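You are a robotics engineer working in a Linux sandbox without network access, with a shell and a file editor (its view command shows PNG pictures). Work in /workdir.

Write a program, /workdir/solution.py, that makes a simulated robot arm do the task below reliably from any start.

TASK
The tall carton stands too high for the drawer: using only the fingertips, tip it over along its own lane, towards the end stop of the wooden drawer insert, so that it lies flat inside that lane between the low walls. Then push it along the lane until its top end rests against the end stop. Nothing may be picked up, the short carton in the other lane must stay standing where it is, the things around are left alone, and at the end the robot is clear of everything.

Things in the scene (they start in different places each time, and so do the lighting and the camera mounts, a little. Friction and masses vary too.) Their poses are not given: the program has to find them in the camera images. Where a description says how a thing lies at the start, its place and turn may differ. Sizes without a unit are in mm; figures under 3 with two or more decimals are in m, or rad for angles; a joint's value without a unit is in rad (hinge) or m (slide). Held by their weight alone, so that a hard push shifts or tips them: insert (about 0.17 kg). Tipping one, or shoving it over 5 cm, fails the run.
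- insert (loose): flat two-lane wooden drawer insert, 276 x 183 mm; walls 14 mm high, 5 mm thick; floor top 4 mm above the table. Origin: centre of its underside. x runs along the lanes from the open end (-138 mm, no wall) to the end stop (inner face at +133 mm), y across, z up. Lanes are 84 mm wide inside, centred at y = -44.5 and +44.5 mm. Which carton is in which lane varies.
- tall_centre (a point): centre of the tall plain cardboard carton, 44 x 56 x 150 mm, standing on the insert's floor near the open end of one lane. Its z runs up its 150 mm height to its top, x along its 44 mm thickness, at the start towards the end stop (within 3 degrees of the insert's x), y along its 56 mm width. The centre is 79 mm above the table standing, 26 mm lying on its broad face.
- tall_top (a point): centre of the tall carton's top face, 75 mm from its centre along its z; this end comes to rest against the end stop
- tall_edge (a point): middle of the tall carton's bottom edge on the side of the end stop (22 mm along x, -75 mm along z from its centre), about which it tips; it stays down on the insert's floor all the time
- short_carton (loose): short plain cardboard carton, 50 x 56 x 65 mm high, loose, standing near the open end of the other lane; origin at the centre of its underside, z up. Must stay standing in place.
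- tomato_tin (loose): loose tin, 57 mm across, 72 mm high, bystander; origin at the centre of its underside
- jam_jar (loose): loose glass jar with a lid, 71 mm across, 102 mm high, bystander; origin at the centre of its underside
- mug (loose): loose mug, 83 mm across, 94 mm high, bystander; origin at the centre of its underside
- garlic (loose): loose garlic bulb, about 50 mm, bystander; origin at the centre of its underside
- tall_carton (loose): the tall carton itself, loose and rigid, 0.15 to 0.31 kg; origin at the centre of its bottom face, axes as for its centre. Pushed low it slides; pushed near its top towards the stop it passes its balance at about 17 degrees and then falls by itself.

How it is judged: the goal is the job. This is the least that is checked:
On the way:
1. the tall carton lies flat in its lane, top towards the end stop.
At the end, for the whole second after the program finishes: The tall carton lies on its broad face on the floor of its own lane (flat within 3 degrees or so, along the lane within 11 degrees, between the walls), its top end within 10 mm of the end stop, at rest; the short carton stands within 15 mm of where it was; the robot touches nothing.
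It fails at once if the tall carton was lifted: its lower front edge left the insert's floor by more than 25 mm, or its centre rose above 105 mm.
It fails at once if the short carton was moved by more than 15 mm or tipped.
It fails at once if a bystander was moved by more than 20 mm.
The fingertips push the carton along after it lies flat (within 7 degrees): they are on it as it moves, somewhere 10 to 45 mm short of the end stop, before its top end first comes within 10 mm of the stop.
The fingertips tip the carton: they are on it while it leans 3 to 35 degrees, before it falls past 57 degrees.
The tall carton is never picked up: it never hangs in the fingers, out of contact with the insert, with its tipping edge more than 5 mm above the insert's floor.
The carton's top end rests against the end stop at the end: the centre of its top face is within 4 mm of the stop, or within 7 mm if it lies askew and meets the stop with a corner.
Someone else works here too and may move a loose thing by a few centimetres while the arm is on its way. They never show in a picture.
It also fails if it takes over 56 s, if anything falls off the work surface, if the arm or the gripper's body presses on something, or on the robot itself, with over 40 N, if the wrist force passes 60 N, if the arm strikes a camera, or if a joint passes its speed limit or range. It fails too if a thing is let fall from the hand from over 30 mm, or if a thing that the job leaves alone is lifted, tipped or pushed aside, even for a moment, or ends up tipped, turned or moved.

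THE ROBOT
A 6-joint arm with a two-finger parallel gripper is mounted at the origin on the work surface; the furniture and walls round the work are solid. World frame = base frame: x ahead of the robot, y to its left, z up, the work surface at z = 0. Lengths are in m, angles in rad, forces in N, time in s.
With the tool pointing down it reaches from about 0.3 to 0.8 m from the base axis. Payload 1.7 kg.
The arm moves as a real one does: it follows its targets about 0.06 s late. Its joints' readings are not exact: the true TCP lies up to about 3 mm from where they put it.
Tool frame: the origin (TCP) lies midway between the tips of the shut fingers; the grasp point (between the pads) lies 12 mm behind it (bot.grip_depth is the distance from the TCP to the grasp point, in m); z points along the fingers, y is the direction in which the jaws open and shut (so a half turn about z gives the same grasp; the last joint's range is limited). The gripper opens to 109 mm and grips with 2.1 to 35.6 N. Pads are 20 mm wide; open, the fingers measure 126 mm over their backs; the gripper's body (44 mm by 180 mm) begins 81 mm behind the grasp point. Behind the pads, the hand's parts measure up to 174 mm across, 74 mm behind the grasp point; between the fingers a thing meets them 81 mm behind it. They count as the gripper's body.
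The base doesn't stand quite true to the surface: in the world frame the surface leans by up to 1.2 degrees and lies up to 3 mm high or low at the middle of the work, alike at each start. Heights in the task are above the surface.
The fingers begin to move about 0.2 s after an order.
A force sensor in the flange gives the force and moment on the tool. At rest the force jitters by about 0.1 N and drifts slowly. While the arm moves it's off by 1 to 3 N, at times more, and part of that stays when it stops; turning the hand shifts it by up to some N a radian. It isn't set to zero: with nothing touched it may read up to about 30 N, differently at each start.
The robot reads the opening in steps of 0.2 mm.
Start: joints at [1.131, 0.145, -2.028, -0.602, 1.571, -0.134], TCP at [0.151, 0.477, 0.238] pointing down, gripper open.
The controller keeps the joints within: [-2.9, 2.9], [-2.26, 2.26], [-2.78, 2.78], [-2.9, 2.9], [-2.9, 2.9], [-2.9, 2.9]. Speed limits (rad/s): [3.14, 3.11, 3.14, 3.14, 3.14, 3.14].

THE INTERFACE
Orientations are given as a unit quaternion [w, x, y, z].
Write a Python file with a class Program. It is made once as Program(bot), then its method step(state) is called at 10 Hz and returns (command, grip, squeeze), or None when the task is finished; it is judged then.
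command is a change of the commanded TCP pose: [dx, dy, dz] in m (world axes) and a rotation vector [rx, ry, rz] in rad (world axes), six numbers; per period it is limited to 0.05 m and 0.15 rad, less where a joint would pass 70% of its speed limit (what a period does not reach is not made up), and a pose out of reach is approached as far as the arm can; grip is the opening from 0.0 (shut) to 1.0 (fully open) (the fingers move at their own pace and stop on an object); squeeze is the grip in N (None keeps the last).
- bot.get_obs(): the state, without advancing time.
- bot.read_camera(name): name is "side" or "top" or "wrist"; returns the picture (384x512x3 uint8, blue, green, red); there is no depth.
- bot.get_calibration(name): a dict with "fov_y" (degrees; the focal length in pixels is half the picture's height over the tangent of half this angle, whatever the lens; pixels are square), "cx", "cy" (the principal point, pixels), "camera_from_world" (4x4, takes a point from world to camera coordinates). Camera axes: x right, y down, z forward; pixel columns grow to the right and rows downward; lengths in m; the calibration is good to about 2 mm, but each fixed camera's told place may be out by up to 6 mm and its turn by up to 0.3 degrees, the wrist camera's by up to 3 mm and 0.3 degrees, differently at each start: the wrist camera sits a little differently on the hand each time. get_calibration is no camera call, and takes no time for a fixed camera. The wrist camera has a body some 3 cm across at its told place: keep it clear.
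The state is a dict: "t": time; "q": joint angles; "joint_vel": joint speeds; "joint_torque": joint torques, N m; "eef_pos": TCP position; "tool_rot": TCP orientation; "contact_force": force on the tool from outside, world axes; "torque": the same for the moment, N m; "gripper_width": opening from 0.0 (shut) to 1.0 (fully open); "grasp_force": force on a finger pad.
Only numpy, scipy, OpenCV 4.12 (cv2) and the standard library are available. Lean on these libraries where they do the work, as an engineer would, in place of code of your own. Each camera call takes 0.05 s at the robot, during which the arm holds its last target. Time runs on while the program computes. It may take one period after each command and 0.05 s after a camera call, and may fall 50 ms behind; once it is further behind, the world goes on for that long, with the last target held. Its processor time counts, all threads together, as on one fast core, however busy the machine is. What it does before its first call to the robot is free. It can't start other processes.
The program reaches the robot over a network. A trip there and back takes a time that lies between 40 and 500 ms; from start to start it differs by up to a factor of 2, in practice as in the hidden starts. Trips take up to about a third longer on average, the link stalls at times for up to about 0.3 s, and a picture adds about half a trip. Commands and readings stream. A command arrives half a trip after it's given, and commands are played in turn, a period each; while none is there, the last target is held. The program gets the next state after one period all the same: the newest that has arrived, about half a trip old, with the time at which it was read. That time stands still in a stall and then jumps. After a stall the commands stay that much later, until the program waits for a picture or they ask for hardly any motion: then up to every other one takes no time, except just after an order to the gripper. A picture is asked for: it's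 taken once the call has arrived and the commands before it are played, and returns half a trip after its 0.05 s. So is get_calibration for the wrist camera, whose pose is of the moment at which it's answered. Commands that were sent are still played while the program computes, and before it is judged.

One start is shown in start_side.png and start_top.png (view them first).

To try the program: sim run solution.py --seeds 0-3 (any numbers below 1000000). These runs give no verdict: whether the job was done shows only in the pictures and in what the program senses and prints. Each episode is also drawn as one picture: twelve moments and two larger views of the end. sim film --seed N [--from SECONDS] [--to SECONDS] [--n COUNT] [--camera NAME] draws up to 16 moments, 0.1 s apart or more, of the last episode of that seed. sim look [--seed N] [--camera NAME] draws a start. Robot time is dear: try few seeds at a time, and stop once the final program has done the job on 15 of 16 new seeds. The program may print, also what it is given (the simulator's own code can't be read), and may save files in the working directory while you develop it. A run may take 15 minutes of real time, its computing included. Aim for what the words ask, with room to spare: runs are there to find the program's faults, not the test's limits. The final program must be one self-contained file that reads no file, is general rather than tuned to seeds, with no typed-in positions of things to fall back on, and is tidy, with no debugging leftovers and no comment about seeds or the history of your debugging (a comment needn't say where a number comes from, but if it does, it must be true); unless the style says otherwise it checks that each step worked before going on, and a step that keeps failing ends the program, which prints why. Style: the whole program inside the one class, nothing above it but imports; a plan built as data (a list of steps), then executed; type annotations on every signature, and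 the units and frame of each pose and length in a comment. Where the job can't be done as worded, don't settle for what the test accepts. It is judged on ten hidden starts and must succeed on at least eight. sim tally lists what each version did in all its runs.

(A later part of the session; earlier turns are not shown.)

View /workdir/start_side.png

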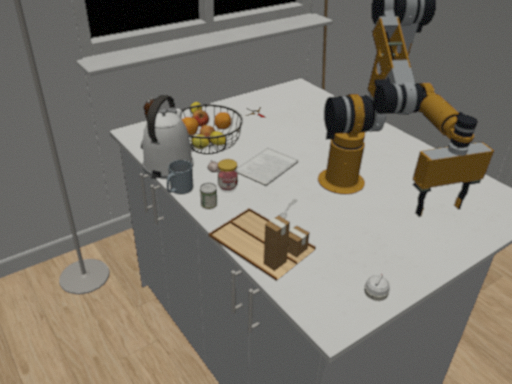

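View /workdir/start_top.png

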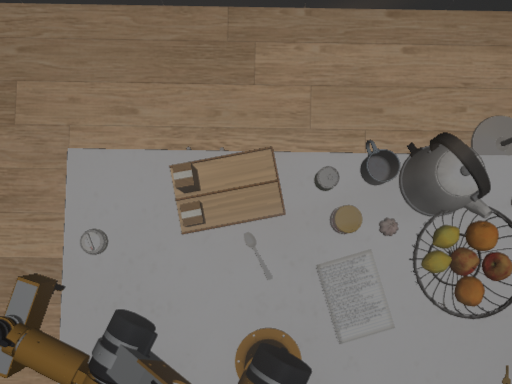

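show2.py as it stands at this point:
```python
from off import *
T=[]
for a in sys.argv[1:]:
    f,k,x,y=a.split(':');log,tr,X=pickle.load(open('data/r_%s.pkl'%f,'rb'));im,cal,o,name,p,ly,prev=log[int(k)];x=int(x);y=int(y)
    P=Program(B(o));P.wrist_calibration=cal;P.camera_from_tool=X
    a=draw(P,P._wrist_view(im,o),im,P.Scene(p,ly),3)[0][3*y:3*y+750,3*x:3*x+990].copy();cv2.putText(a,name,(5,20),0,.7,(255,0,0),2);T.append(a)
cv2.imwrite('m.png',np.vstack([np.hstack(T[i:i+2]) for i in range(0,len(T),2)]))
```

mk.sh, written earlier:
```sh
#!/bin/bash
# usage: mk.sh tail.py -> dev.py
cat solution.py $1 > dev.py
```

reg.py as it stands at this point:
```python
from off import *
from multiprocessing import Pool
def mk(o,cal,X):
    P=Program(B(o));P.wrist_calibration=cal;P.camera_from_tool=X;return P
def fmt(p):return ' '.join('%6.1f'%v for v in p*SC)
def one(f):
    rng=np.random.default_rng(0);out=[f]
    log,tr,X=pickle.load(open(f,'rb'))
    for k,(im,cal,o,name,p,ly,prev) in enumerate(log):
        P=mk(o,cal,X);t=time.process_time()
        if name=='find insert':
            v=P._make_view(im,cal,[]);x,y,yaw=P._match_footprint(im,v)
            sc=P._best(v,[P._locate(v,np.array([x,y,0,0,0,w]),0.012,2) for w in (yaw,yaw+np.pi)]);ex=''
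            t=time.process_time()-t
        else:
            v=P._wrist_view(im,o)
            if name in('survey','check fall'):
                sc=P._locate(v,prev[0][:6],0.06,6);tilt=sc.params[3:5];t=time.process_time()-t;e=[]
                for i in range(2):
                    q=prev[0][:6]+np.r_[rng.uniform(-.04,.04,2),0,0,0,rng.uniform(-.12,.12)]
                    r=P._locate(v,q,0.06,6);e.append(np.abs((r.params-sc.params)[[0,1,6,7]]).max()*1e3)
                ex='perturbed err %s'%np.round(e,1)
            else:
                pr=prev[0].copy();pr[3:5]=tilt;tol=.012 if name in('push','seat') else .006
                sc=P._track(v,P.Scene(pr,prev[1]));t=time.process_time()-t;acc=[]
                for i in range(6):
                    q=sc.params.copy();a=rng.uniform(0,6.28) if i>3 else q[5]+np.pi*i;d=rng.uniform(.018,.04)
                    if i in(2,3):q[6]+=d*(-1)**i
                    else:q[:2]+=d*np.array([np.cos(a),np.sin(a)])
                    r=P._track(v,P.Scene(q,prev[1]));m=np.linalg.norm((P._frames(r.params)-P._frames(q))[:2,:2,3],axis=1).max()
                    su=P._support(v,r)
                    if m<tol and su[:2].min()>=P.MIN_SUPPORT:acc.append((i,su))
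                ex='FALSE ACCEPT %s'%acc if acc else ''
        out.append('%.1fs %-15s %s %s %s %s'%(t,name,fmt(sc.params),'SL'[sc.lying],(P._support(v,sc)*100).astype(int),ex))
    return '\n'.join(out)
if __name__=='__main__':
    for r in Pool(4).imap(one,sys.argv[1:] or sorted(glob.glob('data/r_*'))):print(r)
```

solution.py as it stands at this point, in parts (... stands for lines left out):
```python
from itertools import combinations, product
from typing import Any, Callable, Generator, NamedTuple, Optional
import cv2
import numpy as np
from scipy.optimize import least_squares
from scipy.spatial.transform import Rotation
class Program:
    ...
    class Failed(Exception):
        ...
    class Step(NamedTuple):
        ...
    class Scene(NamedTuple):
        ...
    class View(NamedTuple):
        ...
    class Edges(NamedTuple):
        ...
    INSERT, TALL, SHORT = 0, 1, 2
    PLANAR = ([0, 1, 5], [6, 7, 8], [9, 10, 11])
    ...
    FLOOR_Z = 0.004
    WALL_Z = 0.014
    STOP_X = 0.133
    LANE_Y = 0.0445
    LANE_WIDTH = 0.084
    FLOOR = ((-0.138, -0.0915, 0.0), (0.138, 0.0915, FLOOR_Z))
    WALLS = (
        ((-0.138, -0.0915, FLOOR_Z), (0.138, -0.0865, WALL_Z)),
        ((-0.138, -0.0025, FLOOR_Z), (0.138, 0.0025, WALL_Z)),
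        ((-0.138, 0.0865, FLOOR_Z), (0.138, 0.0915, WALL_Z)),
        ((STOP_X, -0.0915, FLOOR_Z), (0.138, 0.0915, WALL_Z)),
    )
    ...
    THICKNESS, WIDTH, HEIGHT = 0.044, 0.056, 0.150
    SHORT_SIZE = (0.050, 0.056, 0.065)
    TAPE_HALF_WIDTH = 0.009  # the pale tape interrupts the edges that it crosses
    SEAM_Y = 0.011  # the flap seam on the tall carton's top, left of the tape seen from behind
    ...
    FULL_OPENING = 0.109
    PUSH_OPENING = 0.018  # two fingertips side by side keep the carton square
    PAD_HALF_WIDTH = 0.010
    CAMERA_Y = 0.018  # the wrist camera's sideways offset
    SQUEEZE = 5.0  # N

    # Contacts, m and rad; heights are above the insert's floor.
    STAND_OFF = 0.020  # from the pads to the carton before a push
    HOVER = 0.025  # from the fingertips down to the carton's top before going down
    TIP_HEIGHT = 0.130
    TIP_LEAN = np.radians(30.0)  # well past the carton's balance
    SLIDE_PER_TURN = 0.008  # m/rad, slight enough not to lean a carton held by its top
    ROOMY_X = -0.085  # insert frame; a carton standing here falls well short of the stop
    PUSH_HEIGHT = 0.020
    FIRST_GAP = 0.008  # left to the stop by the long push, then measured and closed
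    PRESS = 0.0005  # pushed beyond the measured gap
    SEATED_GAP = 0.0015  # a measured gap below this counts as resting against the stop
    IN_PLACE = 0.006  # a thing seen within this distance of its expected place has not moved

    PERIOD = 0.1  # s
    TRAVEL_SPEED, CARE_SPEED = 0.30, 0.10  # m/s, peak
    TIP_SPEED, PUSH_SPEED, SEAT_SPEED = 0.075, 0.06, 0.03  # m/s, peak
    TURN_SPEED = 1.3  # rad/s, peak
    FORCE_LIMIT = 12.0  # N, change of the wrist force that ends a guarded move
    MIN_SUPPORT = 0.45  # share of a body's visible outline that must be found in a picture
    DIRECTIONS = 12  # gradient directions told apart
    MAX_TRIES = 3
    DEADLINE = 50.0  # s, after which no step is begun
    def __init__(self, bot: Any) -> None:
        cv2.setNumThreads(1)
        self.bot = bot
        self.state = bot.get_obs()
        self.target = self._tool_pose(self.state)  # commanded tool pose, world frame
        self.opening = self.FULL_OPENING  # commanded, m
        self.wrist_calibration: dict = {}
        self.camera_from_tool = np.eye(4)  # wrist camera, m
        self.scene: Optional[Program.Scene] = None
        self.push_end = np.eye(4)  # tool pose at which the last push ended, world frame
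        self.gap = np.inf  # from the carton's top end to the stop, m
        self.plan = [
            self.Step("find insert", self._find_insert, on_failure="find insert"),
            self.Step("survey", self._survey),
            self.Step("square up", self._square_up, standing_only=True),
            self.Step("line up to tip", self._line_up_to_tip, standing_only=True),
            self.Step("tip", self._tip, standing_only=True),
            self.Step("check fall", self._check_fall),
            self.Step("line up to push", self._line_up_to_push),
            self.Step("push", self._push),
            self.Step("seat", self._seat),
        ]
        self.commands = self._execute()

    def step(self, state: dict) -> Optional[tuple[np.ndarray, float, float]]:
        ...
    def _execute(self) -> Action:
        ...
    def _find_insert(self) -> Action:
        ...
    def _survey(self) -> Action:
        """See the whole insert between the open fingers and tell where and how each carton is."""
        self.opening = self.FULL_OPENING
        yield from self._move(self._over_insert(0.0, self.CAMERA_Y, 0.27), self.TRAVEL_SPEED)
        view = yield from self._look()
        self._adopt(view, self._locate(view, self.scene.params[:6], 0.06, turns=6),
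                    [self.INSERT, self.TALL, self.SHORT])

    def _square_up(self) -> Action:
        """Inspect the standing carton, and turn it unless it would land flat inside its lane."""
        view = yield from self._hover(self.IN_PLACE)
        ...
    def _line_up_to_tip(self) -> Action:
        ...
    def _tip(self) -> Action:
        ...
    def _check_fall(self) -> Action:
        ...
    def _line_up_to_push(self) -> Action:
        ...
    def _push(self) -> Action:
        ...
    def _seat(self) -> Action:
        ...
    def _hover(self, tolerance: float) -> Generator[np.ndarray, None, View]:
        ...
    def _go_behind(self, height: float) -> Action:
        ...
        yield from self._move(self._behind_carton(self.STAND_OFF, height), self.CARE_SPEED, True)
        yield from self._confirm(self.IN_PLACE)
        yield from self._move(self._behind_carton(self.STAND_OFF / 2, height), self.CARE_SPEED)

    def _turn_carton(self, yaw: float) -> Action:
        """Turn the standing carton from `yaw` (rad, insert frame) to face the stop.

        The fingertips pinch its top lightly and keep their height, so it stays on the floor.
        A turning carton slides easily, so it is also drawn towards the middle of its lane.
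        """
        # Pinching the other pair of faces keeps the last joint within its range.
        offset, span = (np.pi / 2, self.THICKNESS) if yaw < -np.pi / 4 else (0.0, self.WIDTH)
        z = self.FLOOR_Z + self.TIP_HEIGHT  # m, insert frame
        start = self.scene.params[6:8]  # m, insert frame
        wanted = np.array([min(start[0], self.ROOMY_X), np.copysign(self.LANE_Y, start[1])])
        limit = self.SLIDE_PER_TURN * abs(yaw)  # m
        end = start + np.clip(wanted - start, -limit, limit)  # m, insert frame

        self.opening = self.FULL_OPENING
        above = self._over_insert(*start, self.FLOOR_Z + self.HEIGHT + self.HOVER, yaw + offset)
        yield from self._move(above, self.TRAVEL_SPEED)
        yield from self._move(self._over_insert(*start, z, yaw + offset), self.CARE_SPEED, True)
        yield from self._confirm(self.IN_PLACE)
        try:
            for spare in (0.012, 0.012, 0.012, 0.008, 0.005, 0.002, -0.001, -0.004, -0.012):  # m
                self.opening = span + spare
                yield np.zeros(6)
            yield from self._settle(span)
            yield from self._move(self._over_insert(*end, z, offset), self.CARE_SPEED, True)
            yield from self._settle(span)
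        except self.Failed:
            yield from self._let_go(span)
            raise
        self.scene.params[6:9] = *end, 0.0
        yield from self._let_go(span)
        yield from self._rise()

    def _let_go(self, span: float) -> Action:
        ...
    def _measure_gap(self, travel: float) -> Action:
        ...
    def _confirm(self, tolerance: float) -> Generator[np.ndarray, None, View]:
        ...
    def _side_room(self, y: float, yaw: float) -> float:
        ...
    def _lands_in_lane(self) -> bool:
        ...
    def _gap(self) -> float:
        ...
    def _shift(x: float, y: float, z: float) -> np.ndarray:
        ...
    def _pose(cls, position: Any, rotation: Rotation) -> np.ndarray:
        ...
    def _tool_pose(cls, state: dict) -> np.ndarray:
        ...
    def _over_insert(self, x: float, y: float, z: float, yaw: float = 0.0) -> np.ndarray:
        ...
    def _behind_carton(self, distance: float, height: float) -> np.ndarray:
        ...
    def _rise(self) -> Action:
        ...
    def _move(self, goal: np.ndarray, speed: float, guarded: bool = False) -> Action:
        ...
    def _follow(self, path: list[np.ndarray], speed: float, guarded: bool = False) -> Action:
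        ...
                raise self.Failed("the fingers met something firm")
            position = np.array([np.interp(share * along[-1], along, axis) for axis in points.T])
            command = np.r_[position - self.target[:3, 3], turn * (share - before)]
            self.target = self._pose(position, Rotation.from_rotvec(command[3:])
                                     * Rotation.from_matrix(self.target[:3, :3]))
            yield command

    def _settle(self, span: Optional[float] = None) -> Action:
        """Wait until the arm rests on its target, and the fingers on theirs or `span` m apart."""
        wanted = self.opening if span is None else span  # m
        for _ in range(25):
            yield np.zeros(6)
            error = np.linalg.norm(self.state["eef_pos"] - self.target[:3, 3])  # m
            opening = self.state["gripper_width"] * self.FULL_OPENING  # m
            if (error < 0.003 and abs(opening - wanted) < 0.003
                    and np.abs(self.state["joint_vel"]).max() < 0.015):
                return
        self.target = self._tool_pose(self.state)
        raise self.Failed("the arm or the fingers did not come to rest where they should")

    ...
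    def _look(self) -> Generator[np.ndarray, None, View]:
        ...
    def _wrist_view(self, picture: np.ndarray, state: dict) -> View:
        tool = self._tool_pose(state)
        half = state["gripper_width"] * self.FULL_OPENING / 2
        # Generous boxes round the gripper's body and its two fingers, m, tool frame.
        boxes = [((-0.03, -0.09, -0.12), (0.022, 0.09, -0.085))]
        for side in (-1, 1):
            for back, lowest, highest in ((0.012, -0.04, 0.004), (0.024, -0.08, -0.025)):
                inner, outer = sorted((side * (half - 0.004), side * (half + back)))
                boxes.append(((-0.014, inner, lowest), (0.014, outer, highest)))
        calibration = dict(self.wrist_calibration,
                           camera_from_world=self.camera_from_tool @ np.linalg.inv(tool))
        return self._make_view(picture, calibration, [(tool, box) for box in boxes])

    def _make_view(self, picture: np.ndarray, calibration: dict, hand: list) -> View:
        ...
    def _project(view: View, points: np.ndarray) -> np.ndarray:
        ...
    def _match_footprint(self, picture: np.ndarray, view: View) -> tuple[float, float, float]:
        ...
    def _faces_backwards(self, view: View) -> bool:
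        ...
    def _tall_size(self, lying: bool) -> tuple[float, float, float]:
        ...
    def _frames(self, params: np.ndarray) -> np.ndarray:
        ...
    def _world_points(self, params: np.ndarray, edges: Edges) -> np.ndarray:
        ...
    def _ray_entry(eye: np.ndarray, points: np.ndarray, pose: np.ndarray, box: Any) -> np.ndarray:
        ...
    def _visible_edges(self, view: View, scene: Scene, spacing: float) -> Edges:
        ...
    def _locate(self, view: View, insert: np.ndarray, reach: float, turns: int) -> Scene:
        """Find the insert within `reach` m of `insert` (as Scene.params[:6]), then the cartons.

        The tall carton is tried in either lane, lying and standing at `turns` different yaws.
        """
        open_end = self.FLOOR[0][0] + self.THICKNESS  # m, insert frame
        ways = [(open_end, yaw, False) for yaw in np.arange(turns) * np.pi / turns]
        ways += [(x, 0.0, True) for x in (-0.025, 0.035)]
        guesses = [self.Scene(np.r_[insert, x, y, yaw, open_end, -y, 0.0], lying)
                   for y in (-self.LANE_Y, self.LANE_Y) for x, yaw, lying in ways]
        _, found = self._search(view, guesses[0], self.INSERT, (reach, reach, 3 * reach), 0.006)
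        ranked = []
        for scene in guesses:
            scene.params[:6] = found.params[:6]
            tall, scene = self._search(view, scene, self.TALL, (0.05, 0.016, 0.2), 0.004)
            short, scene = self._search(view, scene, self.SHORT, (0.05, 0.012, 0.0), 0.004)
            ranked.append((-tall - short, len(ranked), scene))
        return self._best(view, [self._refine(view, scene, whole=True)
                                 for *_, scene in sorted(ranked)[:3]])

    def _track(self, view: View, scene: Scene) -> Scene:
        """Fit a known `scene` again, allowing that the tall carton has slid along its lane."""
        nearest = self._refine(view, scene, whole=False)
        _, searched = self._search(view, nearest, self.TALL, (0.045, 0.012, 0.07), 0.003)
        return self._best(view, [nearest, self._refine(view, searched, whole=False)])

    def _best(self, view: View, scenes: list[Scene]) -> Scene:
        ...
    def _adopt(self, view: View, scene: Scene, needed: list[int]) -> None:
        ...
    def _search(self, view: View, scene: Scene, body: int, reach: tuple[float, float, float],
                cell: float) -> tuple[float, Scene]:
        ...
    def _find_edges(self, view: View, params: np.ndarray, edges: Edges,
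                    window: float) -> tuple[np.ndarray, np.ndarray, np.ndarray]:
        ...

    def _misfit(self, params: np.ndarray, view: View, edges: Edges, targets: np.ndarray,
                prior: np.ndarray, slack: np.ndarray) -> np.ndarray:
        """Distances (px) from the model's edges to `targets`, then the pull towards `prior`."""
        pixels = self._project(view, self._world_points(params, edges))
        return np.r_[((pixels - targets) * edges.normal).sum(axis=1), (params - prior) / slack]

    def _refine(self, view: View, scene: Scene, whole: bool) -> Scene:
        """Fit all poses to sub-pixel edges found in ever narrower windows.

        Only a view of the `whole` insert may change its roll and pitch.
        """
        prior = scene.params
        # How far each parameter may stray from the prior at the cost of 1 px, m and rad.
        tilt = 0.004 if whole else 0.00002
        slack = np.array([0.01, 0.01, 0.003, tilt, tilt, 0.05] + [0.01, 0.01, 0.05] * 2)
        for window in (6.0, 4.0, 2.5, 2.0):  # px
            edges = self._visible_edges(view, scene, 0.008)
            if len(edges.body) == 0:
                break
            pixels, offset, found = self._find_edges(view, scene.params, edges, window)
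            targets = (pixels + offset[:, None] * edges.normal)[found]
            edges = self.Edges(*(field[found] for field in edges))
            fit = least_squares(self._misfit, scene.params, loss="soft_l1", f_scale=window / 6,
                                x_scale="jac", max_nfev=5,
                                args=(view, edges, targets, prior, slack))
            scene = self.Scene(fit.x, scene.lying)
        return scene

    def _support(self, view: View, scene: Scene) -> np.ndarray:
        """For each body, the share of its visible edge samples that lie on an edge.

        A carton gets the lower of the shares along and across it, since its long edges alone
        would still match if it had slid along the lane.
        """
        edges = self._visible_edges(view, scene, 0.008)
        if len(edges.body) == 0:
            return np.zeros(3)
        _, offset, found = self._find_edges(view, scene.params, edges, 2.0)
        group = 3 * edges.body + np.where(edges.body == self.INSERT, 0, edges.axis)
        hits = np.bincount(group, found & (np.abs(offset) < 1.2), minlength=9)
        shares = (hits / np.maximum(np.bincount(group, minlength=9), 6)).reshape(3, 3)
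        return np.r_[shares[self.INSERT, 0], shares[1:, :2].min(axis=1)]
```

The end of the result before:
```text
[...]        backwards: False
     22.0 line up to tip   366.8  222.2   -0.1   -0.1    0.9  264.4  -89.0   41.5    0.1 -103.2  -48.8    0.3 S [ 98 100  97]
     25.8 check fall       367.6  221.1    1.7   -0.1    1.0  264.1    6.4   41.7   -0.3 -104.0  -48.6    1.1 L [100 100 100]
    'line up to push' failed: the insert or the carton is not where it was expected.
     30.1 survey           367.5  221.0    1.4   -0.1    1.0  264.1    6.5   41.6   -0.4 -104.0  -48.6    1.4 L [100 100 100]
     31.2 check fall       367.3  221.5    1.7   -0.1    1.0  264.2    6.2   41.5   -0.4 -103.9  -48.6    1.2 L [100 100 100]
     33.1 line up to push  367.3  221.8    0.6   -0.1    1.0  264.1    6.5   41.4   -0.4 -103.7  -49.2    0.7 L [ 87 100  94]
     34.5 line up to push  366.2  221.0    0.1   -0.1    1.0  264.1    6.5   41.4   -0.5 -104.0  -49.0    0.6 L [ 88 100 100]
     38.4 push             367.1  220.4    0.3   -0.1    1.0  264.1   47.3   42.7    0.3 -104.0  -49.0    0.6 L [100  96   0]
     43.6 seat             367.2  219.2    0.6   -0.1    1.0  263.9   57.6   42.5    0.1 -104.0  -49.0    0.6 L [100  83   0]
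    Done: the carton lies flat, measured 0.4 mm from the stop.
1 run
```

```bash
cd /workdir; cp solution.py pinch_version.txt; python3 - <<'E'
s=open('solution.py').read()
def rep(a,b):
    global s
    assert a in s,a
    s=s.replace(a,b)
def between(a,b,new):
    global s
    i=s.index(a);j=s.index(b,i) if b else len(s)
    s=s[:i]+new+s[j:]
rep('''        The fingertips pinch its top lightly and keep their height, so it stays on the floor.
''','''        The fingertips fit loosely round its top, like a spanner, so its weight stays on the
        floor. They close on it only afterwards, at rest, to take out the play.
''')
rep("# Pinching the other pair","# Taking the other pair")
between("            for spare in (","        except self.Failed:",'''            for spare in (0.012, 0.012, 0.012, 0.008, 0.005, 0.003, self.PLAY):  # m
                self.opening = span + spare
                yield np.zeros(6)
            yield from self._settle()
            yield from self._move(self._over_insert(*end, z, offset), self.CARE_SPEED, True)
            yield from self._settle()
            self.opening = span - 0.012
            for _ in range(4):
                yield np.zeros(6)
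            yield from self._settle(span)
''')
rep("    SLIDE_PER_TURN = 0.008  # m/rad, slight enough not to lean a carton held by its top\n","    PLAY = 0.0015  # between the fingers and the carton while turning it\n    SLIDE_PER_TURN = 0.008  # m/rad, slight enough not to lean a carton led by its top\n")
open('solution.py','w').write(s)
E
./mk.sh t_dev.py; sim run dev.py --seeds 101,106,26 | grep -v drawn
python3 - <<'E'
import pickle,numpy as np,glob
np.set_printoptions(precision=1,suppress=True,linewidth=200)
for f,a,b in(('data/r_355_236.pkl',8.3,13),('data/r_444_104.pkl',10,15)):
    log,tr,X=pickle.load(open(f,'rb'));T=[t for t in tr if a<t[0]<b]
    for t in T[::2]:print('%.1f'%t[0],t[2]*1e3,t[3]-T[0][3],'%.1f %.1f'%(t[4]*109,t[5]))
E
sim film --seed 106 --from 10.3 --to 14.8 --n 12 --camera wrist
```

```text
seed 101: ran (41.68 s, 2.2 s of it while the program computed)
  peaks (forces smoothed over 0.04 s; joint_speed as a share of its limit): {'wrist_N': 7.64, 'joint_speed': 0.5}
  printed:
      0.3 find insert      355.9  236.8   -6.1   -0.0    0.8  272.4  -94.2   41.0  102.7  -98.9  -40.8    0.1 S [100  93 100]
      4.6 survey           357.4  241.1    0.7    0.1    1.0  272.5  -94.4   41.1  102.8  -99.1  -41.0    0.9 S [100 100 100]
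      6.2 square up        357.2  241.7    0.4    0.1    1.0  272.4  -93.1   40.6  -75.8  -98.0  -41.6    1.3 S [ 98 100  63]
       backwards: False
      7.7 square up        356.5  241.2   -0.6    0.1    1.0  272.4  -93.7   40.8  -75.5  -98.4  -41.7    0.9 S [ 97 100  95]
     14.3 square up        356.5  242.1   -0.2    0.1    1.0  272.4  -94.0   43.8   -4.4  -97.7  -41.6    1.0 S [100 100  68]
       backwards: False
    'square up' failed: the carton still does not stand square in its lane.
     16.2 survey           357.2  241.1    0.6    0.2    1.1  272.5  -95.5   43.9   -5.0  -99.1  -40.9    0.9 S [100 100 100]
     18.0 square up        357.4  241.9    0.6    0.2    1.1  272.4  -94.4   43.7   -4.3  -97.9  -41.6    1.3 S [ 98 100  52]
       backwards: False
     19.5 square up        357.0  241.6   -0.9    0.2    1.1  272.5  -94.8   44.2   -4.2  -98.5  -41.6    0.8 S [ 92 100  97]
     23.2 square up        357.3  241.6    0.1    0.2    1.1  272.4  -94.6   43.9   -3.7  -97.9  -41.6    1.2 S [ 98 100  77]
       backwards: False
     24.3 line up to tip   356.7  241.5   -0.8    0.2    1.1  272.5  -94.5   44.3   -3.9  -98.1  -41.2    1.1 S [ 91 100  81]
     27.9 check fall       357.5  240.7    1.4    0.1    1.2  272.4    0.1   38.2   -4.1  -99.0  -40.9    1.0 L [100 100 100]
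     30.0 line up to push  356.8  240.6   -0.7    0.1    1.2  272.3   -0.0   38.4   -3.9  -98.8  -41.5    1.0 L [ 82 100  96]
     31.5 line up to push  356.5  240.1   -0.8    0.1    1.2  272.3    0.1   38.3   -4.2  -99.0  -41.7    1.0 L [ 80 100 100]
     35.4 push             357.4  239.9    0.9    0.1    1.2  272.4   48.3   43.2   -0.5  -99.0  -41.7    1.0 L [100  96   0]
     40.2 seat             357.3  239.1    0.5    0.1    1.2  272.2   57.6   44.0   -0.1  -99.0  -41.7    1.0 L [99 83  0]
    Done: the carton lies flat, measured 0.4 mm from the stop.
seed 106: ran (33.91 s, 1.96 s of it while the program computed)
  peaks (forces smoothed over 0.04 s; joint_speed as a share of its limit): {'wrist_N': 3.56, 'joint_speed': 0.42}
  printed:
      0.3 find insert      444.8  104.9   -7.7   -0.2    0.6  269.0  -87.8  -51.2   89.1  -99.6   41.6   -1.6 S [100 100 100]
      5.0 survey           448.1  110.1   -0.7    0.4    0.9  269.0  -88.7  -50.9   90.6  -99.4   40.9   -2.0 S [100 100 100]
      6.7 square up        446.8  111.3   -0.6    0.4    0.9  269.0  -87.3  -50.5  -89.8  -98.1   41.3   -2.0 S [100 100  88]
       backwards: True
      9.9 square up        447.3  111.7   -1.9    0.4    0.9  269.0  -87.0  -51.0  -89.3  -98.3   41.3   -2.2 S [100  95 100]
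     15.7 square up        446.8  111.1   -0.8    0.4    0.9  269.0  -88.7  -44.9    4.0  -98.4   41.2   -2.1 S [100 100  93]
       backwards: False
     16.9 line up to tip   446.3  110.6   -1.1    0.4    0.9  269.1  -89.4  -44.8    4.0  -99.0   41.3   -2.0 S [100 100  95]
     20.7 check fall       448.5  109.9   -0.1    0.3    1.0  269.0    5.7  -38.7    4.3  -99.3   40.7   -2.1 L [100 100 100]
     22.6 line up to push  446.0  109.9   -1.1    0.3    1.0  269.0    5.5  -38.7    4.4  -99.3   41.3   -1.9 L [100 100  95]
     23.8 line up to push  445.7  110.0   -2.0    0.3    1.0  269.0    5.6  -38.6    4.4  -99.4   41.6   -2.1 L [100 100 100]
     27.5 push             447.9  109.6   -0.9    0.3    1.0  269.1   50.2  -43.4    0.9  -99.4   41.6   -2.1 L [100  96   0]
     32.5 seat             448.2  108.6   -0.6    0.3    1.0  269.2   57.4  -44.3    0.4  -99.4   41.6   -2.1 L [100  90   0]
    Done: the carton lies flat, measured 0.6 mm from the stop.
seed 26: ran (34.74 s, 1.92 s of it while the program computed)
  peaks (forces smoothed over 0.04 s; joint_speed as a share of its limit): {'wrist_N': 4.92, 'joint_speed': 0.41}
  printed:
      0.3 find insert      356.9  247.1   -3.3   -0.1    1.0  275.2  -76.3  -46.7  104.3  -95.1   41.8   -0.5 S [100 100  96]
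      4.8 survey           365.4  245.5    0.4    0.2    1.1  275.2  -76.7  -46.7  105.0  -94.9   41.8   -1.0 S [100  90 100]
      6.4 square up        363.7  245.5    0.3    0.2    1.1  275.2  -75.9  -46.6  -75.1  -94.1   42.1   -0.4 S [ 98 100 100]
       backwards: True
     10.0 square up        361.0  242.9    0.3    0.2    1.1  275.2  -75.6  -46.8  -74.3 -100.2   25.9   -0.2 S [100  50   4]
     15.9 square up        363.9  243.7    0.2    0.2    1.1  275.2  -90.4  -47.3    3.6 -100.6   26.2    0.3 S [ 83 100  33]
       backwards: False
     17.2 line up to tip   363.4  245.2   -0.1    0.2    1.1  275.2  -88.8  -47.3    4.1  -95.6   46.1   -5.5 S [ 98 100   0]
     20.9 check fall       366.0  245.6    1.5    0.3    1.2  275.2    5.5  -40.8    4.3  -94.8   41.7   -1.0 L [100 100 100]
     22.9 line up to push  363.4  244.6    0.0    0.3    1.2  275.2    5.5  -41.0    4.3  -94.5   42.3   -0.7 L [100 100  90]
     24.3 line up to push  363.0  244.7   -0.8    0.3    1.2  275.2    5.9  -40.9    4.4  -94.3   42.7   -1.2 L [100 100  95]
     28.2 push             365.8  244.8    0.7    0.3    1.2  275.2   47.7  -45.7    1.4  -94.3   42.7   -1.2 L [99 96  0]
     33.3 seat             366.0  244.2    0.9    0.3    1.2  275.3   57.4  -47.1    0.6  -94.3   42.7   -1.2 L [ 98 100   0]
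    Done: the carton lies flat, measured 0.7 mm from the stop.
3 run
8.4 [394.  334.5 136.4] [0. 0. 0.] 62.0 0.0
8.6 [394.  334.5 136.4] [-0.1  0.1 -0. ] 48.4 0.0
8.8 [394.  334.5 136.5] [-0.4  0.1  0.1] 45.6 0.0
8.8 [394.  334.5 136.7] [0.5 0.1 0.6] 45.6 0.0
9.2 [394.1 334.5 136.8] [1.4 0.1 0.2] 45.6 0.4
9.4 [394.1 334.5 136.8] [ 0.6  0.7 -0.3] 45.6 0.5
9.6 [394.1 334.5 136.8] [0.4 1.2 0.9] 45.6 0.5
9.8 [394.2 334.6 136.9] [1.  1.3 1. ] 45.6 0.5
10.0 [394.4 334.6 137. ] [ 0.4  3.8 -1.3] 45.6 0.6
10.2 [394.8 334.3 137.1] [-0.2  2.1 -0.9] 45.6 0.6
10.4 [395.  334.2 137.2] [-0.4  3.7 -1.2] 45.6 0.6
10.6 [395.5 334.  136.5] [-1.3  4.3  1.9] 45.6 1.0
10.8 [396.7 334.  135.9] [-0.8  3.8  1.1] 45.6 0.8
11.0 [397.1 334.  135.8] [-1.   3.9  1.1] 45.6 0.7
11.2 [397.2 334.  135.9] [-0.9  3.6  1.2] 45.1 4.9
11.4 [397.2 334.1 135.9] [-1.   3.7  1.3] 45.1 4.9
11.6 [397.2 334.1 135.8] [-0.4  3.9 -0.2] 46.3 0.0
11.8 [397.1 334.  135.5] [-0.8  3.6 -0. ] 67.6 0.0
12.0 [397.  333.9 140.7] [-0.4  3.6 -1.5] 69.0 0.0
12.2 [399.6 335.6 183.4] [0.1 3.3 3.3] 69.0 0.0
12.4 [399.2 335.3 189.1] [ 0.6  4.  -0.4] 67.1 0.0
12.6 [398.8 337.1 186.8] [-0.1  2.7  0.2] 39.1 0.0
12.8 [398.6 342.9 186.2] [ 0.   3.3 -0.1] 18.7 0.0
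13.0 [398.2 350.8 185.3] [ 0.4  1.4 -0.7] 18.1 0.0
10.1 [397.1 197.6 135. ] [0. 0. 0.] 109.0 0.0
10.3 [397.1 197.6 135. ] [0.3 0.1 0. ] 107.2 0.0
10.3 [397.1 197.6 135. ] [-0.   0.1  0.1] 100.5 0.0
10.7 [397.1 197.6 135. ] [ 0.4 -0.1 -0.1] 64.3 0.0
10.9 [397.1 197.6 135. ] [ 0.4  0.  -0.4] 60.0 0.0
11.1 [397.1 197.6 135. ] [ 0.1 -0.3 -0.1] 57.6 0.0
11.3 [397.1 197.6 135. ] [1.4 0.4 0.1] 57.4 0.0
11.5 [397.1 197.7 135. ] [ 0.5 -0.   0.4] 57.4 0.3
11.7 [397.1 197.7 135. ] [ 0.2 -0.9  0.5] 57.4 0.3
11.9 [398.  197.9 135.2] [-0.8 -1.2  0.2] 57.4 0.4
12.1 [399.1 198.3 135.2] [-1.3 -1.7 -1.4] 57.4 0.4
12.3 [400.4 198.7 135.3] [-1.4 -2.5 -1.5] 57.4 0.4
12.5 [401.5 199.1 135.5] [-1.5 -3.7  0.2] 57.4 0.4
12.7 [402.3 199.3 135.5] [-1.1 -3.7  0.5] 57.4 0.4
12.9 [402.8 199.5 135.5] [-2.4 -2.5  0.5] 57.4 0.4
13.1 [403.  199.6 135.2] [-2.5 -3.2  1.1] 57.4 0.7
13.3 [403.3 199.2 134.4] [-1.8 -2.7  1.5] 57.4 0.6
13.5 [403.5 198.5 134.1] [-2.3 -2.5  1. ] 57.4 0.5
13.7 [403.7 198.4 134.1] [-3.2 -2.6  1.7] 57.2 4.9
13.9 [403.7 198.3 134.1] [-3.8 -2.4  2.1] 57.2 4.9
14.1 [403.7 198.  134. ] [-2.2 -2.8  0. ] 61.6 0.0
14.3 [403.7 198.  134. ] [-2.3 -3.  -0.3] 80.1 0.0
14.5 [403.4 197.9 133.6] [-2.3 -2.9 -0.4] 81.0 0.0
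14.7 [401.3 197.  163. ] [-3.8 -4.8  0.9] 81.0 0.0
14.9 [406.1 208.  188.3] [-2.  -5.9  2.2] 81.0 0.0
picture: /workdir/pics/part_1_106.png
```

```bash
cd /workdir; python3 - <<'E'
s=open('solution.py').read()
def rep(a,b):
    global s
    assert a in s,a
    s=s.replace(a,b)
def between(a,b,new):
    global s
    i=s.index(a);j=s.index(b,i) if b else len(s)
    s=s[:i]+new+s[j:]
rep('''        The fingertips fit loosely round its top, like a spanner, so its weight stays on the
        floor. They close on it only afterwards, at rest, to take out the play.
''','''        The fingertips fit loosely round its top like a spanner; they never grip it.
''')
rep('''
        self.opening = self.FULL_OPENING
        above =''','''        # The carton trails the hand by the angle that the play allows, rad.
        overshoot = -np.copysign(np.arctan(self.PLAY / (2 * self.PAD_HALF_WIDTH)), yaw)

        self.opening = self.FULL_OPENING
        above =''')
between("            yield from self._move(self._over_insert(*end","        except self.Failed:",'''            yield from self._move(self._over_insert(*end, z, offset + overshoot),
                                  self.CARE_SPEED, True)
            yield from self._settle()
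''')
rep('''    def _settle(self, span: Optional[float] = None) -> Action:
        """Wait until the arm rests on its target, and the fingers on theirs or `span` m apart."""
        wanted = self.opening if span is None else span  # m
''','''    def _settle(self) -> Action:
        """Wait until arm and fingers are seen at rest on their targets."""
''')
rep("abs(opening - wanted)","abs(opening - self.opening)")
open('solution.py','w').write(s)
E
python3 show2.py 356_247:3:60:0 356_247:3:60:134
```

View /workdir/m.png

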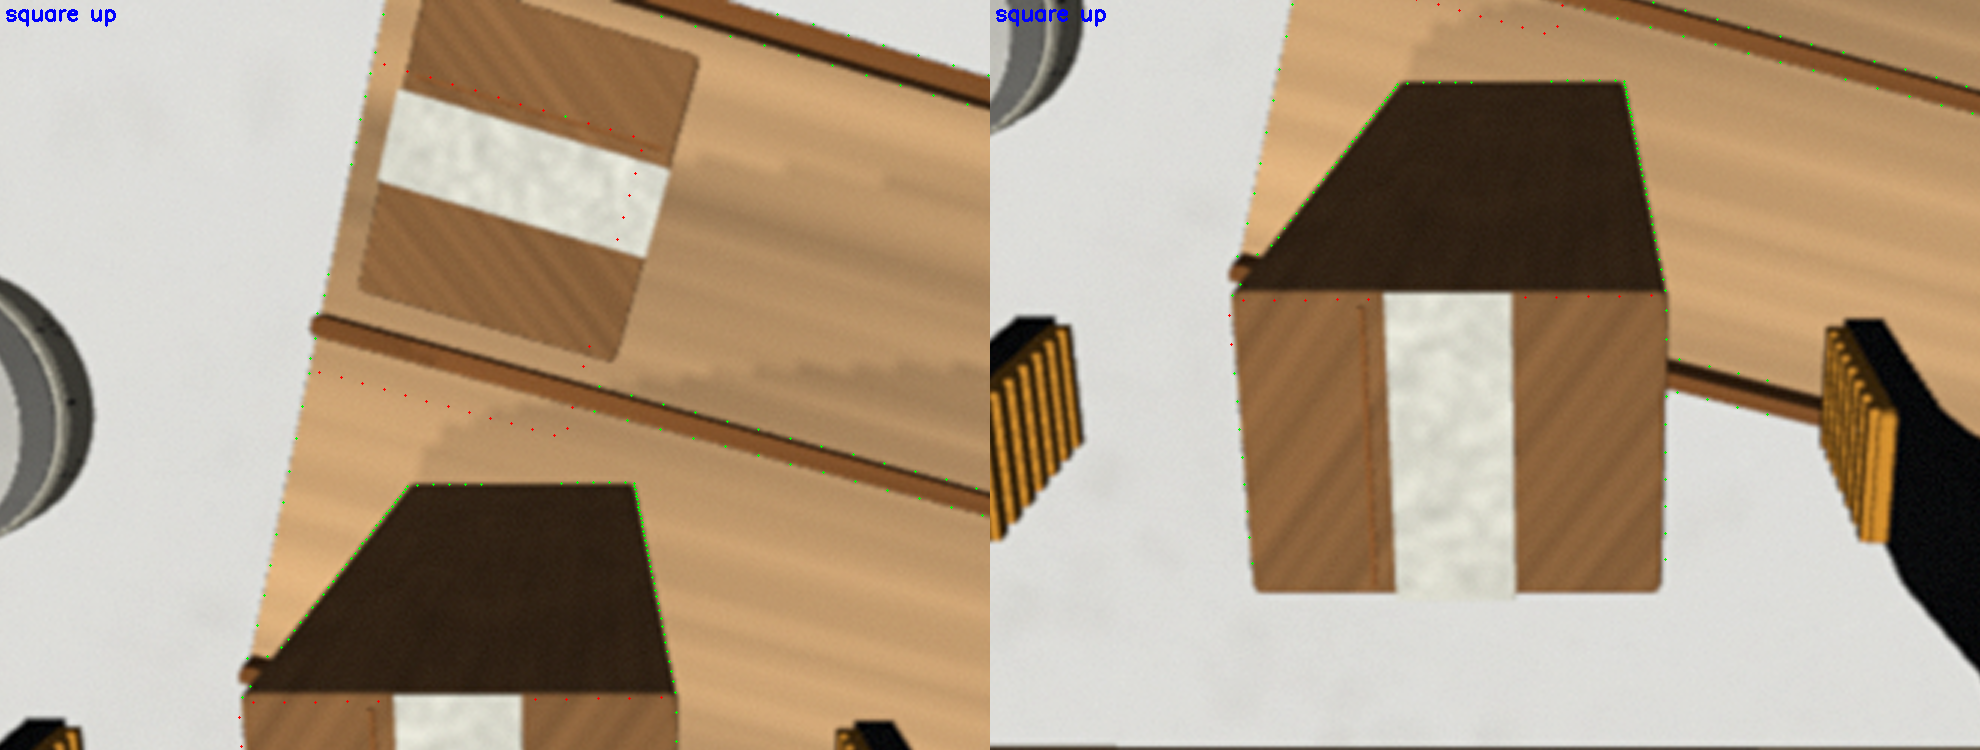

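```bash
cd /workdir; python3 - <<'E'
s=open('solution.py').read()
def rep(a,b):
    global s
    assert a in s,a
    s=s.replace(a,b)
def between(a,b,new):
    global s
    i=s.index(a);j=s.index(b,i) if b else len(s)
    s=s[:i]+new+s[j:]
between("    def _refine(","        for window in",'''    def _refine(self, view: View, scene: Scene, slack: np.ndarray) -> Scene:
        """Fit all poses to sub-pixel edges found in ever narrower windows."""
        prior = scene.params
''')
rep("whole=True","self.LOCATE_SLACK");rep("whole=False","self.TRACK_SLACK")
rep('''    PERIOD = 0.1''','''    # How far each of Scene.params (m, rad) may stray in a fit at the cost of 1 px of misfit.
    LOCATE_SLACK = np.array([10, 10, 3, 4, 4, 50, 10, 10, 50, 10, 10, 50]) / 1000
    TRACK_SLACK = np.array([10, 10, 3, 1, 1, 50, 10, 10, 50, 0.05, 0.05, 1]) / 1000

    PERIOD = 0.1''')
open('solution.py','w').write(s)
s=open('reg.py').read()
s=s.replace("pr=prev[0].copy();pr[3:5]=tilt;","pr=prev[0].copy();pr[3:5]=sc.params[3:5];pr[9:]=sc.params[9:];").replace("for i in range(2):","for i in range(1):").replace("for i in range(6):","for i in range(0,6,2):")
open('reg.py','w').write(s)
E
export OMP_NUM_THREADS=1 OPENBLAS_NUM_THREADS=1; python3 reg.py > o; python3 - <<'E'
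import re,collections,numpy as np
D=collections.defaultdict(list)
for l in open('/workdir/o'):
    m=re.match(r'\S+s (.{15}) (.*) [SL] \[(.*?)\](.*)',l)
    if not m: f=l.strip();continue
    su=list(map(int,m[3].split()));p=list(map(float,m[2].split()));D[m[1]].append(su+[p[6]])
    if min(su[:2])<75 or 'FALSE' in m[4] or ('err' in m[4] and float(m[4].split('[')[1].strip('] '))>1):print(f,l,end='')
for k,v in D.items():v=np.array(v);print(k,len(v),v.min(0),v.max(0)[3])
E
```

```text
data/r_361_219.pkl 1.1s survey           367.5  221.0    1.4   -0.1    1.0  264.1    6.5   41.6   -0.4 -104.0  -48.6    1.4 L [100 100 100] perturbed err [52.9]
data/r_421_144.pkl 0.2s seat             426.3  151.2    0.8    0.3    1.2  271.0   57.5  -48.7   -0.0  -91.9   44.8   -1.1 L [100  66   0] 
data/r_424_246.pkl 1.5s find insert      424.3  246.9   -1.7   -0.0    0.3  273.3  -66.8  -36.6   93.6  -96.8   44.2   -2.4 S [ 99  71 100] 
data/r_424_246.pkl 0.2s square up        421.7  245.4    1.1   -0.1    0.7  273.2  -79.9  -46.7    0.1  -97.3   44.0   -2.1 S [95 73 96] 
data/r_424_246.pkl 0.2s line up to tip   421.5  245.3    0.5   -0.1    0.7  273.3  -79.9  -46.9    0.3  -97.3   44.1   -2.1 S [100  66  92] 
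data/r_424_246.pkl 0.2s seat             423.6  243.8    0.9   -0.1    0.9  273.6   57.7  -47.7   -0.3  -97.0   44.5   -2.3 L [100  66   0] 
data/r_426_216.pkl 0.2s seat             429.8  219.8   -2.2    0.0    0.7  265.6   57.6   43.9    0.2  -94.5  -46.3    0.1 L [100  50   0] 
data/r_439_200.pkl 0.2s seat             443.4  191.2   -2.3   -0.2    0.7  257.8   57.5   49.3    0.1 -106.6  -46.3    1.9 L [100  66   0] 
find insert     19 [  99.    71.    76.  -105.7] -66.8
survey          22 [  99.    90.    66.  -106.1] 6.5
square up       44 [  84.    73.     0.  -105.3] -66.3
line up to tip  19 [  83.    66.    72.  -105.4] -79.9
check fall      21 [100.   83.   66.  -11.8] 15.3
line up to push 39 [ 75.   78.    0.  -11.9] 15.5
push            19 [99.  91.   0.  46.9] 51.1
seat            19 [98.  50.   0.  57.4] 57.7
```

```bash
cd /workdir; python3 - <<'E'
s=open('solution.py').read()
i=s.index('    def _support')
s=s[:i]+'''    def _support(self, view: View, scene: Scene) -> np.ndarray:
        """For each body, the share of its visible edge samples that lie on an edge.

        It is the lower of the shares along and across the body, since the long edges alone
        would still match if it had slid along the lane.
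        """
        edges = self._visible_edges(view, scene, 0.008)
        if len(edges.body) == 0:
            return np.zeros(3)
        _, offset, found = self._find_edges(view, scene.params, edges, 2.0)
        group = 3 * edges.body + edges.axis
        hits = np.bincount(group, found & (np.abs(offset) < 1.2), minlength=9).reshape(3, 3)
        counts = np.bincount(group, minlength=9).reshape(3, 3)
        shares = hits / np.maximum(counts, 5)
        if counts[self.INSERT, 1] < 25:  # the stop is out of sight
            shares[self.INSERT, 1] = 1.0
        return shares[:, :2].min(axis=1)
'''
open('solution.py','w').write(s)
E
cat > summ.py <<'E'
import re,collections,numpy as np
D=collections.defaultdict(list)
for l in open('/workdir/o'):
    m=re.match(r'\S+s (.{15}) (.*) [SL] \[(.*?)\](.*)',l)
    if not m: f=l.strip();continue
    su=list(map(int,m[3].split()));p=list(map(float,m[2].split()));D[m[1]].append(su+[p[6]])
    if min(su[:2])<72 or 'FALSE' in m[4] or ('err' in m[4] and float(m[4].split('[')[1].strip('] '))>1):print(f,l,end='')
for k,v in D.items():v=np.array(v);print(k,len(v),v.min(0),v.max(0)[3])
E
export OMP_NUM_THREADS=1 OPENBLAS_NUM_THREADS=1; python3 reg.py > o; python3 summ.py; python3 show2.py 444_104:-1:100:110 419_231:-1:100:110
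```

View /workdir/m.png

```text
data/r_361_219.pkl 0.7s survey           367.5  221.0    1.4   -0.1    1.0  264.1    6.5   41.6   -0.4 -104.0  -48.6    1.4 L [100 100 100] perturbed err [52.9]
data/r_424_246.pkl 1.5s find insert      424.3  246.9   -1.7   -0.0    0.3  273.3  -66.8  -36.6   93.6  -96.8   44.2   -2.4 S [ 99  71 100] 
data/r_426_216.pkl 0.2s seat             429.8  219.8   -2.2    0.0    0.7  265.6   57.6   43.9    0.2  -94.5  -46.3    0.1 L [100  60   0] 
find insert     19 [  98.    71.    76.  -105.7] -66.8
survey          22 [  99.    90.    66.  -106.1] 6.5
square up       44 [  94.    73.     0.  -105.3] -66.3
line up to tip  19 [  97.    80.    72.  -105.4] -79.9
check fall      21 [100.   83.   66.  -11.8] 15.3
line up to push 39 [ 77.   78.    0.  -11.9] 15.5
push            19 [98.  91.   0.  46.9] 51.1
seat            19 [97.  60.   0.  57.4] 57.7
```

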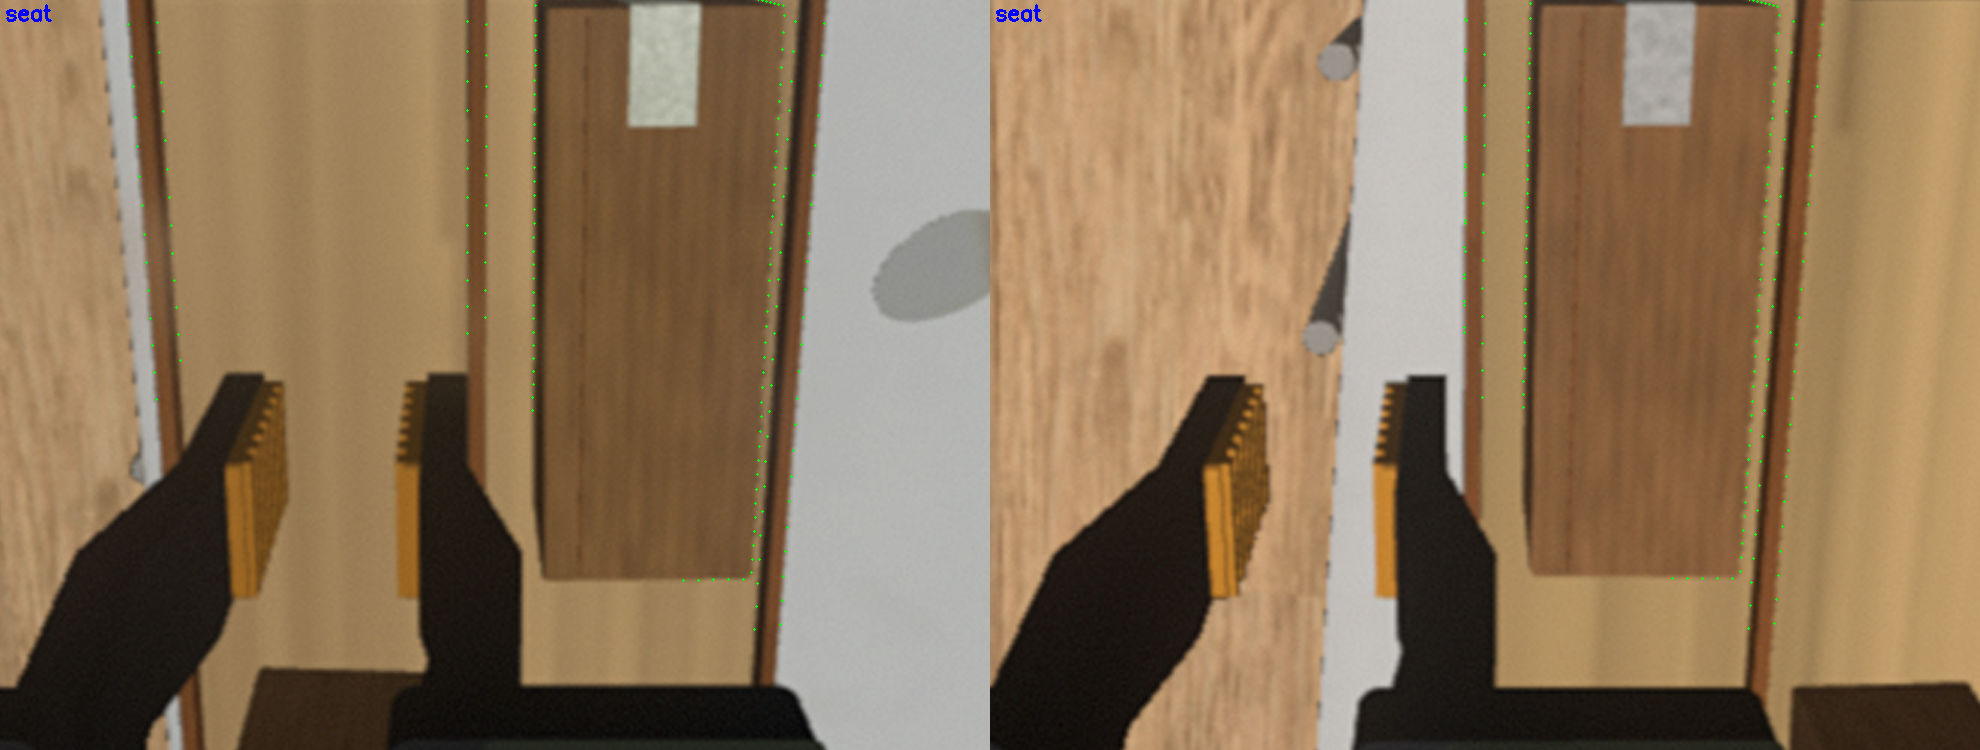

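```bash
cd /workdir; python3 - <<'E'
s=open('solution.py').read()
def rep(a,b):
    global s
    assert a in s,a
    s=s.replace(a,b)
rep("(0.024, -0.08, -0.025)","(0.018, -0.08, -0.025)")
rep("self._over_insert(0.0, self.CAMERA_Y, 0.27)","self._over_insert(0.025, self.CAMERA_Y, 0.30)")
rep('''                    [self.INSERT, self.TALL, self.SHORT])
''','''                    [self.INSERT, self.TALL, self.SHORT])
        stop = self._over_insert(self.STOP_X, 0.0, self.WALL_Z)[:3, 3]  # m, world frame
        if self._project(view, stop)[1] < 10:
            raise self.Failed("the end stop is out of the picture")
''')
open('solution.py','w').write(s)
import pickle,numpy as np,glob
R=[]
for f in sorted(glob.glob('data/r_*')):
    log,tr,X=pickle.load(open(f,'rb'));t=min(tr,key=lambda t:t[6][2]);R.append((round(np.hypot(*t[2][:2]),3),round(t[2][2],3),round(t[6][2],3),t[1],round(np.hypot(*log[1][4][:2]),3),t[6].round(2)))
for r in sorted(R,key=lambda r:r[0])[:9]:print(*r)
E
./mk.sh t_dev.py; sim run dev.py --seeds 101,26,21,14 | grep -v drawn
```

```text
0.395 0.023 -2.61 seat 0.424 [ 0.55  0.78 -2.61 -1.83  1.58  1.96]
0.411 0.024 -2.556 seat 0.44 [ 0.53  0.76 -2.56 -1.76  1.58  2.01]
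0.416 0.024 -2.539 seat 0.453 [ 0.27  0.76 -2.54 -1.74  1.59  1.83]
0.425 0.024 -2.504 seat 0.461 [ 0.17  0.75 -2.5  -1.69  1.58  1.76]
0.453 0.254 -2.135 survey 0.483 [ 0.64 -0.01 -2.13 -0.55  1.58  1.03]
0.457 0.255 -2.126 survey 0.483 [ 0.69 -0.   -2.13 -0.56  1.58  0.93]
0.458 0.024 -2.397 seat 0.489 [ 0.47  0.75 -2.4  -1.59  1.58  1.98]
0.471 0.252 -2.089 survey 0.497 [ 0.77  0.04 -2.09 -0.56  1.58  0.81]
0.476 0.025 -2.324 seat 0.429 [ 0.38  0.73 -2.32 -1.49  1.59  2.06]
seed 101: ran (33.53 s, 2.26 s of it while the program computed)
  peaks (forces smoothed over 0.04 s; joint_speed as a share of its limit): {'wrist_N': 4.38, 'joint_speed': 0.5}
  printed:
      0.3 find insert      355.9  236.8   -6.1   -0.0    0.8  272.4  -94.2   41.0  102.7  -98.9  -40.8    0.1 S [100  93 100]
      4.9 survey           357.5  241.3    0.9    0.1    1.1  272.5  -94.4   41.1  102.7  -98.9  -40.9    1.1 S [100 100 100]
      6.8 square up        357.2  241.0    0.5    0.1    1.1  272.6  -93.8   40.8  -75.9  -98.9  -41.2    1.1 S [ 98 100  57]
       backwards: False
      8.3 square up        356.5  240.8   -0.3    0.0    1.1  272.5  -94.1   40.9  -75.5  -98.9  -41.3    1.1 S [ 98 100  95]
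     15.1 square up        356.8  240.8    0.2    0.0    1.1  272.5  -95.6   42.7    0.8  -98.9  -41.3    1.1 S [100 100  47]
       backwards: False
     16.3 line up to tip   356.8  240.8   -0.7    0.0    1.1  272.6  -95.5   42.8    0.7  -98.9  -41.3    1.1 S [ 98 100  81]
     20.0 check fall       357.6  240.8    1.0   -0.0    1.1  272.3    0.1   45.4    0.5  -98.9  -41.2    1.0 L [100  95 100]
     22.0 line up to push  356.8  240.5   -0.6    0.1    1.1  272.4    0.0   45.5    0.3  -98.9  -41.3    1.0 L [ 89 100  96]
     23.2 line up to push  356.3  240.2   -0.8   -0.1    1.1  272.4    0.2   45.4    0.3  -98.9  -41.5    1.0 L [ 92 100 100]
     27.1 push             357.2  239.9    0.4   -0.1    1.1  272.4   47.6   45.5    0.1  -98.9  -41.5    1.0 L [100  96   0]
     32.1 seat             357.3  238.7    0.7   -0.1    1.1  272.2   57.6   45.0    0.2  -98.9  -41.5    1.0 L [100 100   0]
    Done: the carton lies flat, measured 0.4 mm from the stop.
seed 26: ran (35.07 s, 2.0 s of it while the program computed)
  peaks (forces smoothed over 0.04 s; joint_speed as a share of its limit): {'wrist_N': 3.42, 'joint_speed': 0.41}
  printed:
      0.3 find insert      356.9  247.1   -3.3   -0.1    1.0  275.2  -76.3  -46.7  104.3  -95.1   41.8   -0.5 S [100 100  96]
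      4.7 survey           365.7  245.6    0.5    0.2    1.2  275.2  -76.8  -46.8  105.0  -95.0   41.8   -1.1 S [100  93 100]
      6.6 square up        363.7  244.8    0.3    0.2    1.2  275.1  -76.6  -46.7  -75.1  -95.0   41.8   -1.1 S [ 98 100 100]
       backwards: True
     10.2 square up        361.0  242.7    0.0    0.0    1.1  275.1  -75.9  -47.2  -74.4  -94.8   41.8   -1.0 S [100  75 100]
     15.9 square up        363.9  244.8   -0.0    0.2    1.1  275.2  -91.2  -46.4   -0.6  -94.8   41.8   -1.0 S [100  96 100]
       backwards: False
     17.2 line up to tip   363.5  244.6   -0.1    0.2    1.1  275.3  -91.1  -46.4   -0.2  -94.8   41.9   -1.0 S [100 100  85]
     21.0 check fall       366.3  245.7    1.6    0.2    1.1  275.2    4.3  -46.7    0.1  -94.6   41.7   -1.1 L [100 100 100]
     23.2 line up to push  363.1  244.0   -0.2    0.3    1.2  275.2    3.7  -46.8    0.3  -94.6   42.2   -1.1 L [100 100  95]
     24.5 line up to push  362.9  244.1   -0.5    0.3    1.2  275.1    4.0  -46.6    0.4  -94.6   42.3   -1.1 L [ 95 100  80]
     28.4 push             366.1  244.6    0.9    0.3    1.2  275.2   47.2  -48.8   -0.4  -94.6   42.3   -1.1 L [98 96  0]
     33.6 seat             365.8  244.1    0.8    0.3    1.1  275.4   57.5  -49.3   -0.3  -94.6   42.3   -1.1 L [100 100   0]
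    Done: the carton lies flat, measured 0.5 mm from the stop.
seed 21: ran (27.12 s, 1.81 s of it while the program computed)
  peaks (forces smoothed over 0.04 s; joint_speed as a share of its limit): {'wrist_N': 2.86, 'joint_speed': 0.29}
  printed:
      0.4 find insert      448.6  113.3   -0.3   -0.0    0.8  259.8 -104.4   42.2    0.6  -97.3  -41.9    1.1 S [ 98 100  95]
      5.2 survey           444.5  107.3   -1.0   -0.1    1.0  259.8 -105.4   41.9   -0.2  -97.7  -41.3    0.7 S [100 100 100]
      7.2 square up        443.7  107.7   -1.9   -0.1    1.0  260.0 -105.0   42.5    0.7  -97.7  -41.5    0.7 S [100 100 100]
       backwards: False
      8.7 line up to tip   443.7  107.7   -2.6   -0.1    1.0  260.0 -105.0   42.4    0.7  -97.7  -41.5    0.7 S [ 95 100 100]
     12.7 check fall       444.4  106.5   -0.8   -0.1    1.0  259.7   -7.7   44.6    0.1  -97.8  -41.2    0.9 L [100 100 100]
     14.9 line up to push  443.9  106.8   -1.8   -0.1    1.0  259.6   -8.0   44.6    0.1  -97.8  -41.7    0.9 L [ 90 100  96]
     16.4 line up to push  443.4  106.7   -2.2   -0.4    1.0  259.7   -7.8   44.5    0.0  -97.8  -41.9    0.9 L [ 94 100 100]
     20.7 push             444.2  106.1   -1.5   -0.4    1.0  259.6   50.1   44.4   -0.0  -97.8  -41.9    0.9 L [100 100   0]
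     25.6 seat             444.2  105.2   -1.3   -0.5    1.0  259.5   57.6   44.3   -0.0  -97.8  -41.9    0.9 L [100 100   0]
    Done: the carton lies flat, measured 0.4 mm from the stop.
seed 14: ran (25.09 s, 1.84 s of it while the program computed)
  peaks (forces smoothed over 0.04 s; joint_speed as a share of its limit): {'wrist_N': 1.91, 'joint_speed': 0.37}
  printed:
      0.3 find insert      437.6  147.9   -2.1   -0.0    0.1  279.2  -87.7  -44.2   -0.4  -96.9   45.9   -2.2 S [ 99 100  50]
      4.6 survey           443.0  143.8   -0.4   -0.2    0.8  279.1  -88.3  -44.4    3.7  -96.4   44.7   -2.1 S [100  95  80]
      6.3 square up        441.7  143.7   -0.4   -0.1    0.8  279.0  -88.5  -45.6    1.0  -96.4   44.7   -2.1 S [100 100  96]
       backwards: False
      7.5 line up to tip   441.3  143.8   -0.6   -0.1    0.8  279.1  -88.3  -45.5    1.1  -96.4   44.7   -2.1 S [ 96 100  71]
     11.2 check fall       443.2  143.1   -0.3    0.3    0.8  279.2    8.4  -43.1    1.6  -96.5   44.9   -2.1 L [100  95  75]
     13.3 line up to push  441.1  142.9   -0.8    0.3    0.8  279.1    8.1  -43.3    1.8  -96.5   45.2   -2.1 L [100 100 100]
     14.6 line up to push  440.5  143.3   -1.6    0.4    0.8  279.1    8.5  -43.0    1.9  -96.5   45.6   -2.1 L [100 100  89]
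     18.5 push             442.6  142.8   -0.8    0.4    0.8  279.3   47.8  -45.7   -0.6  -96.5   45.6   -2.1 L [100  91   0]
     23.6 seat             443.0  141.7   -0.9    0.4    0.8  279.4   57.4  -47.1   -0.1  -96.5   45.6   -2.1 L [100  90   0]
    Done: the carton lies flat, measured 0.6 mm from the stop.
4 run
```

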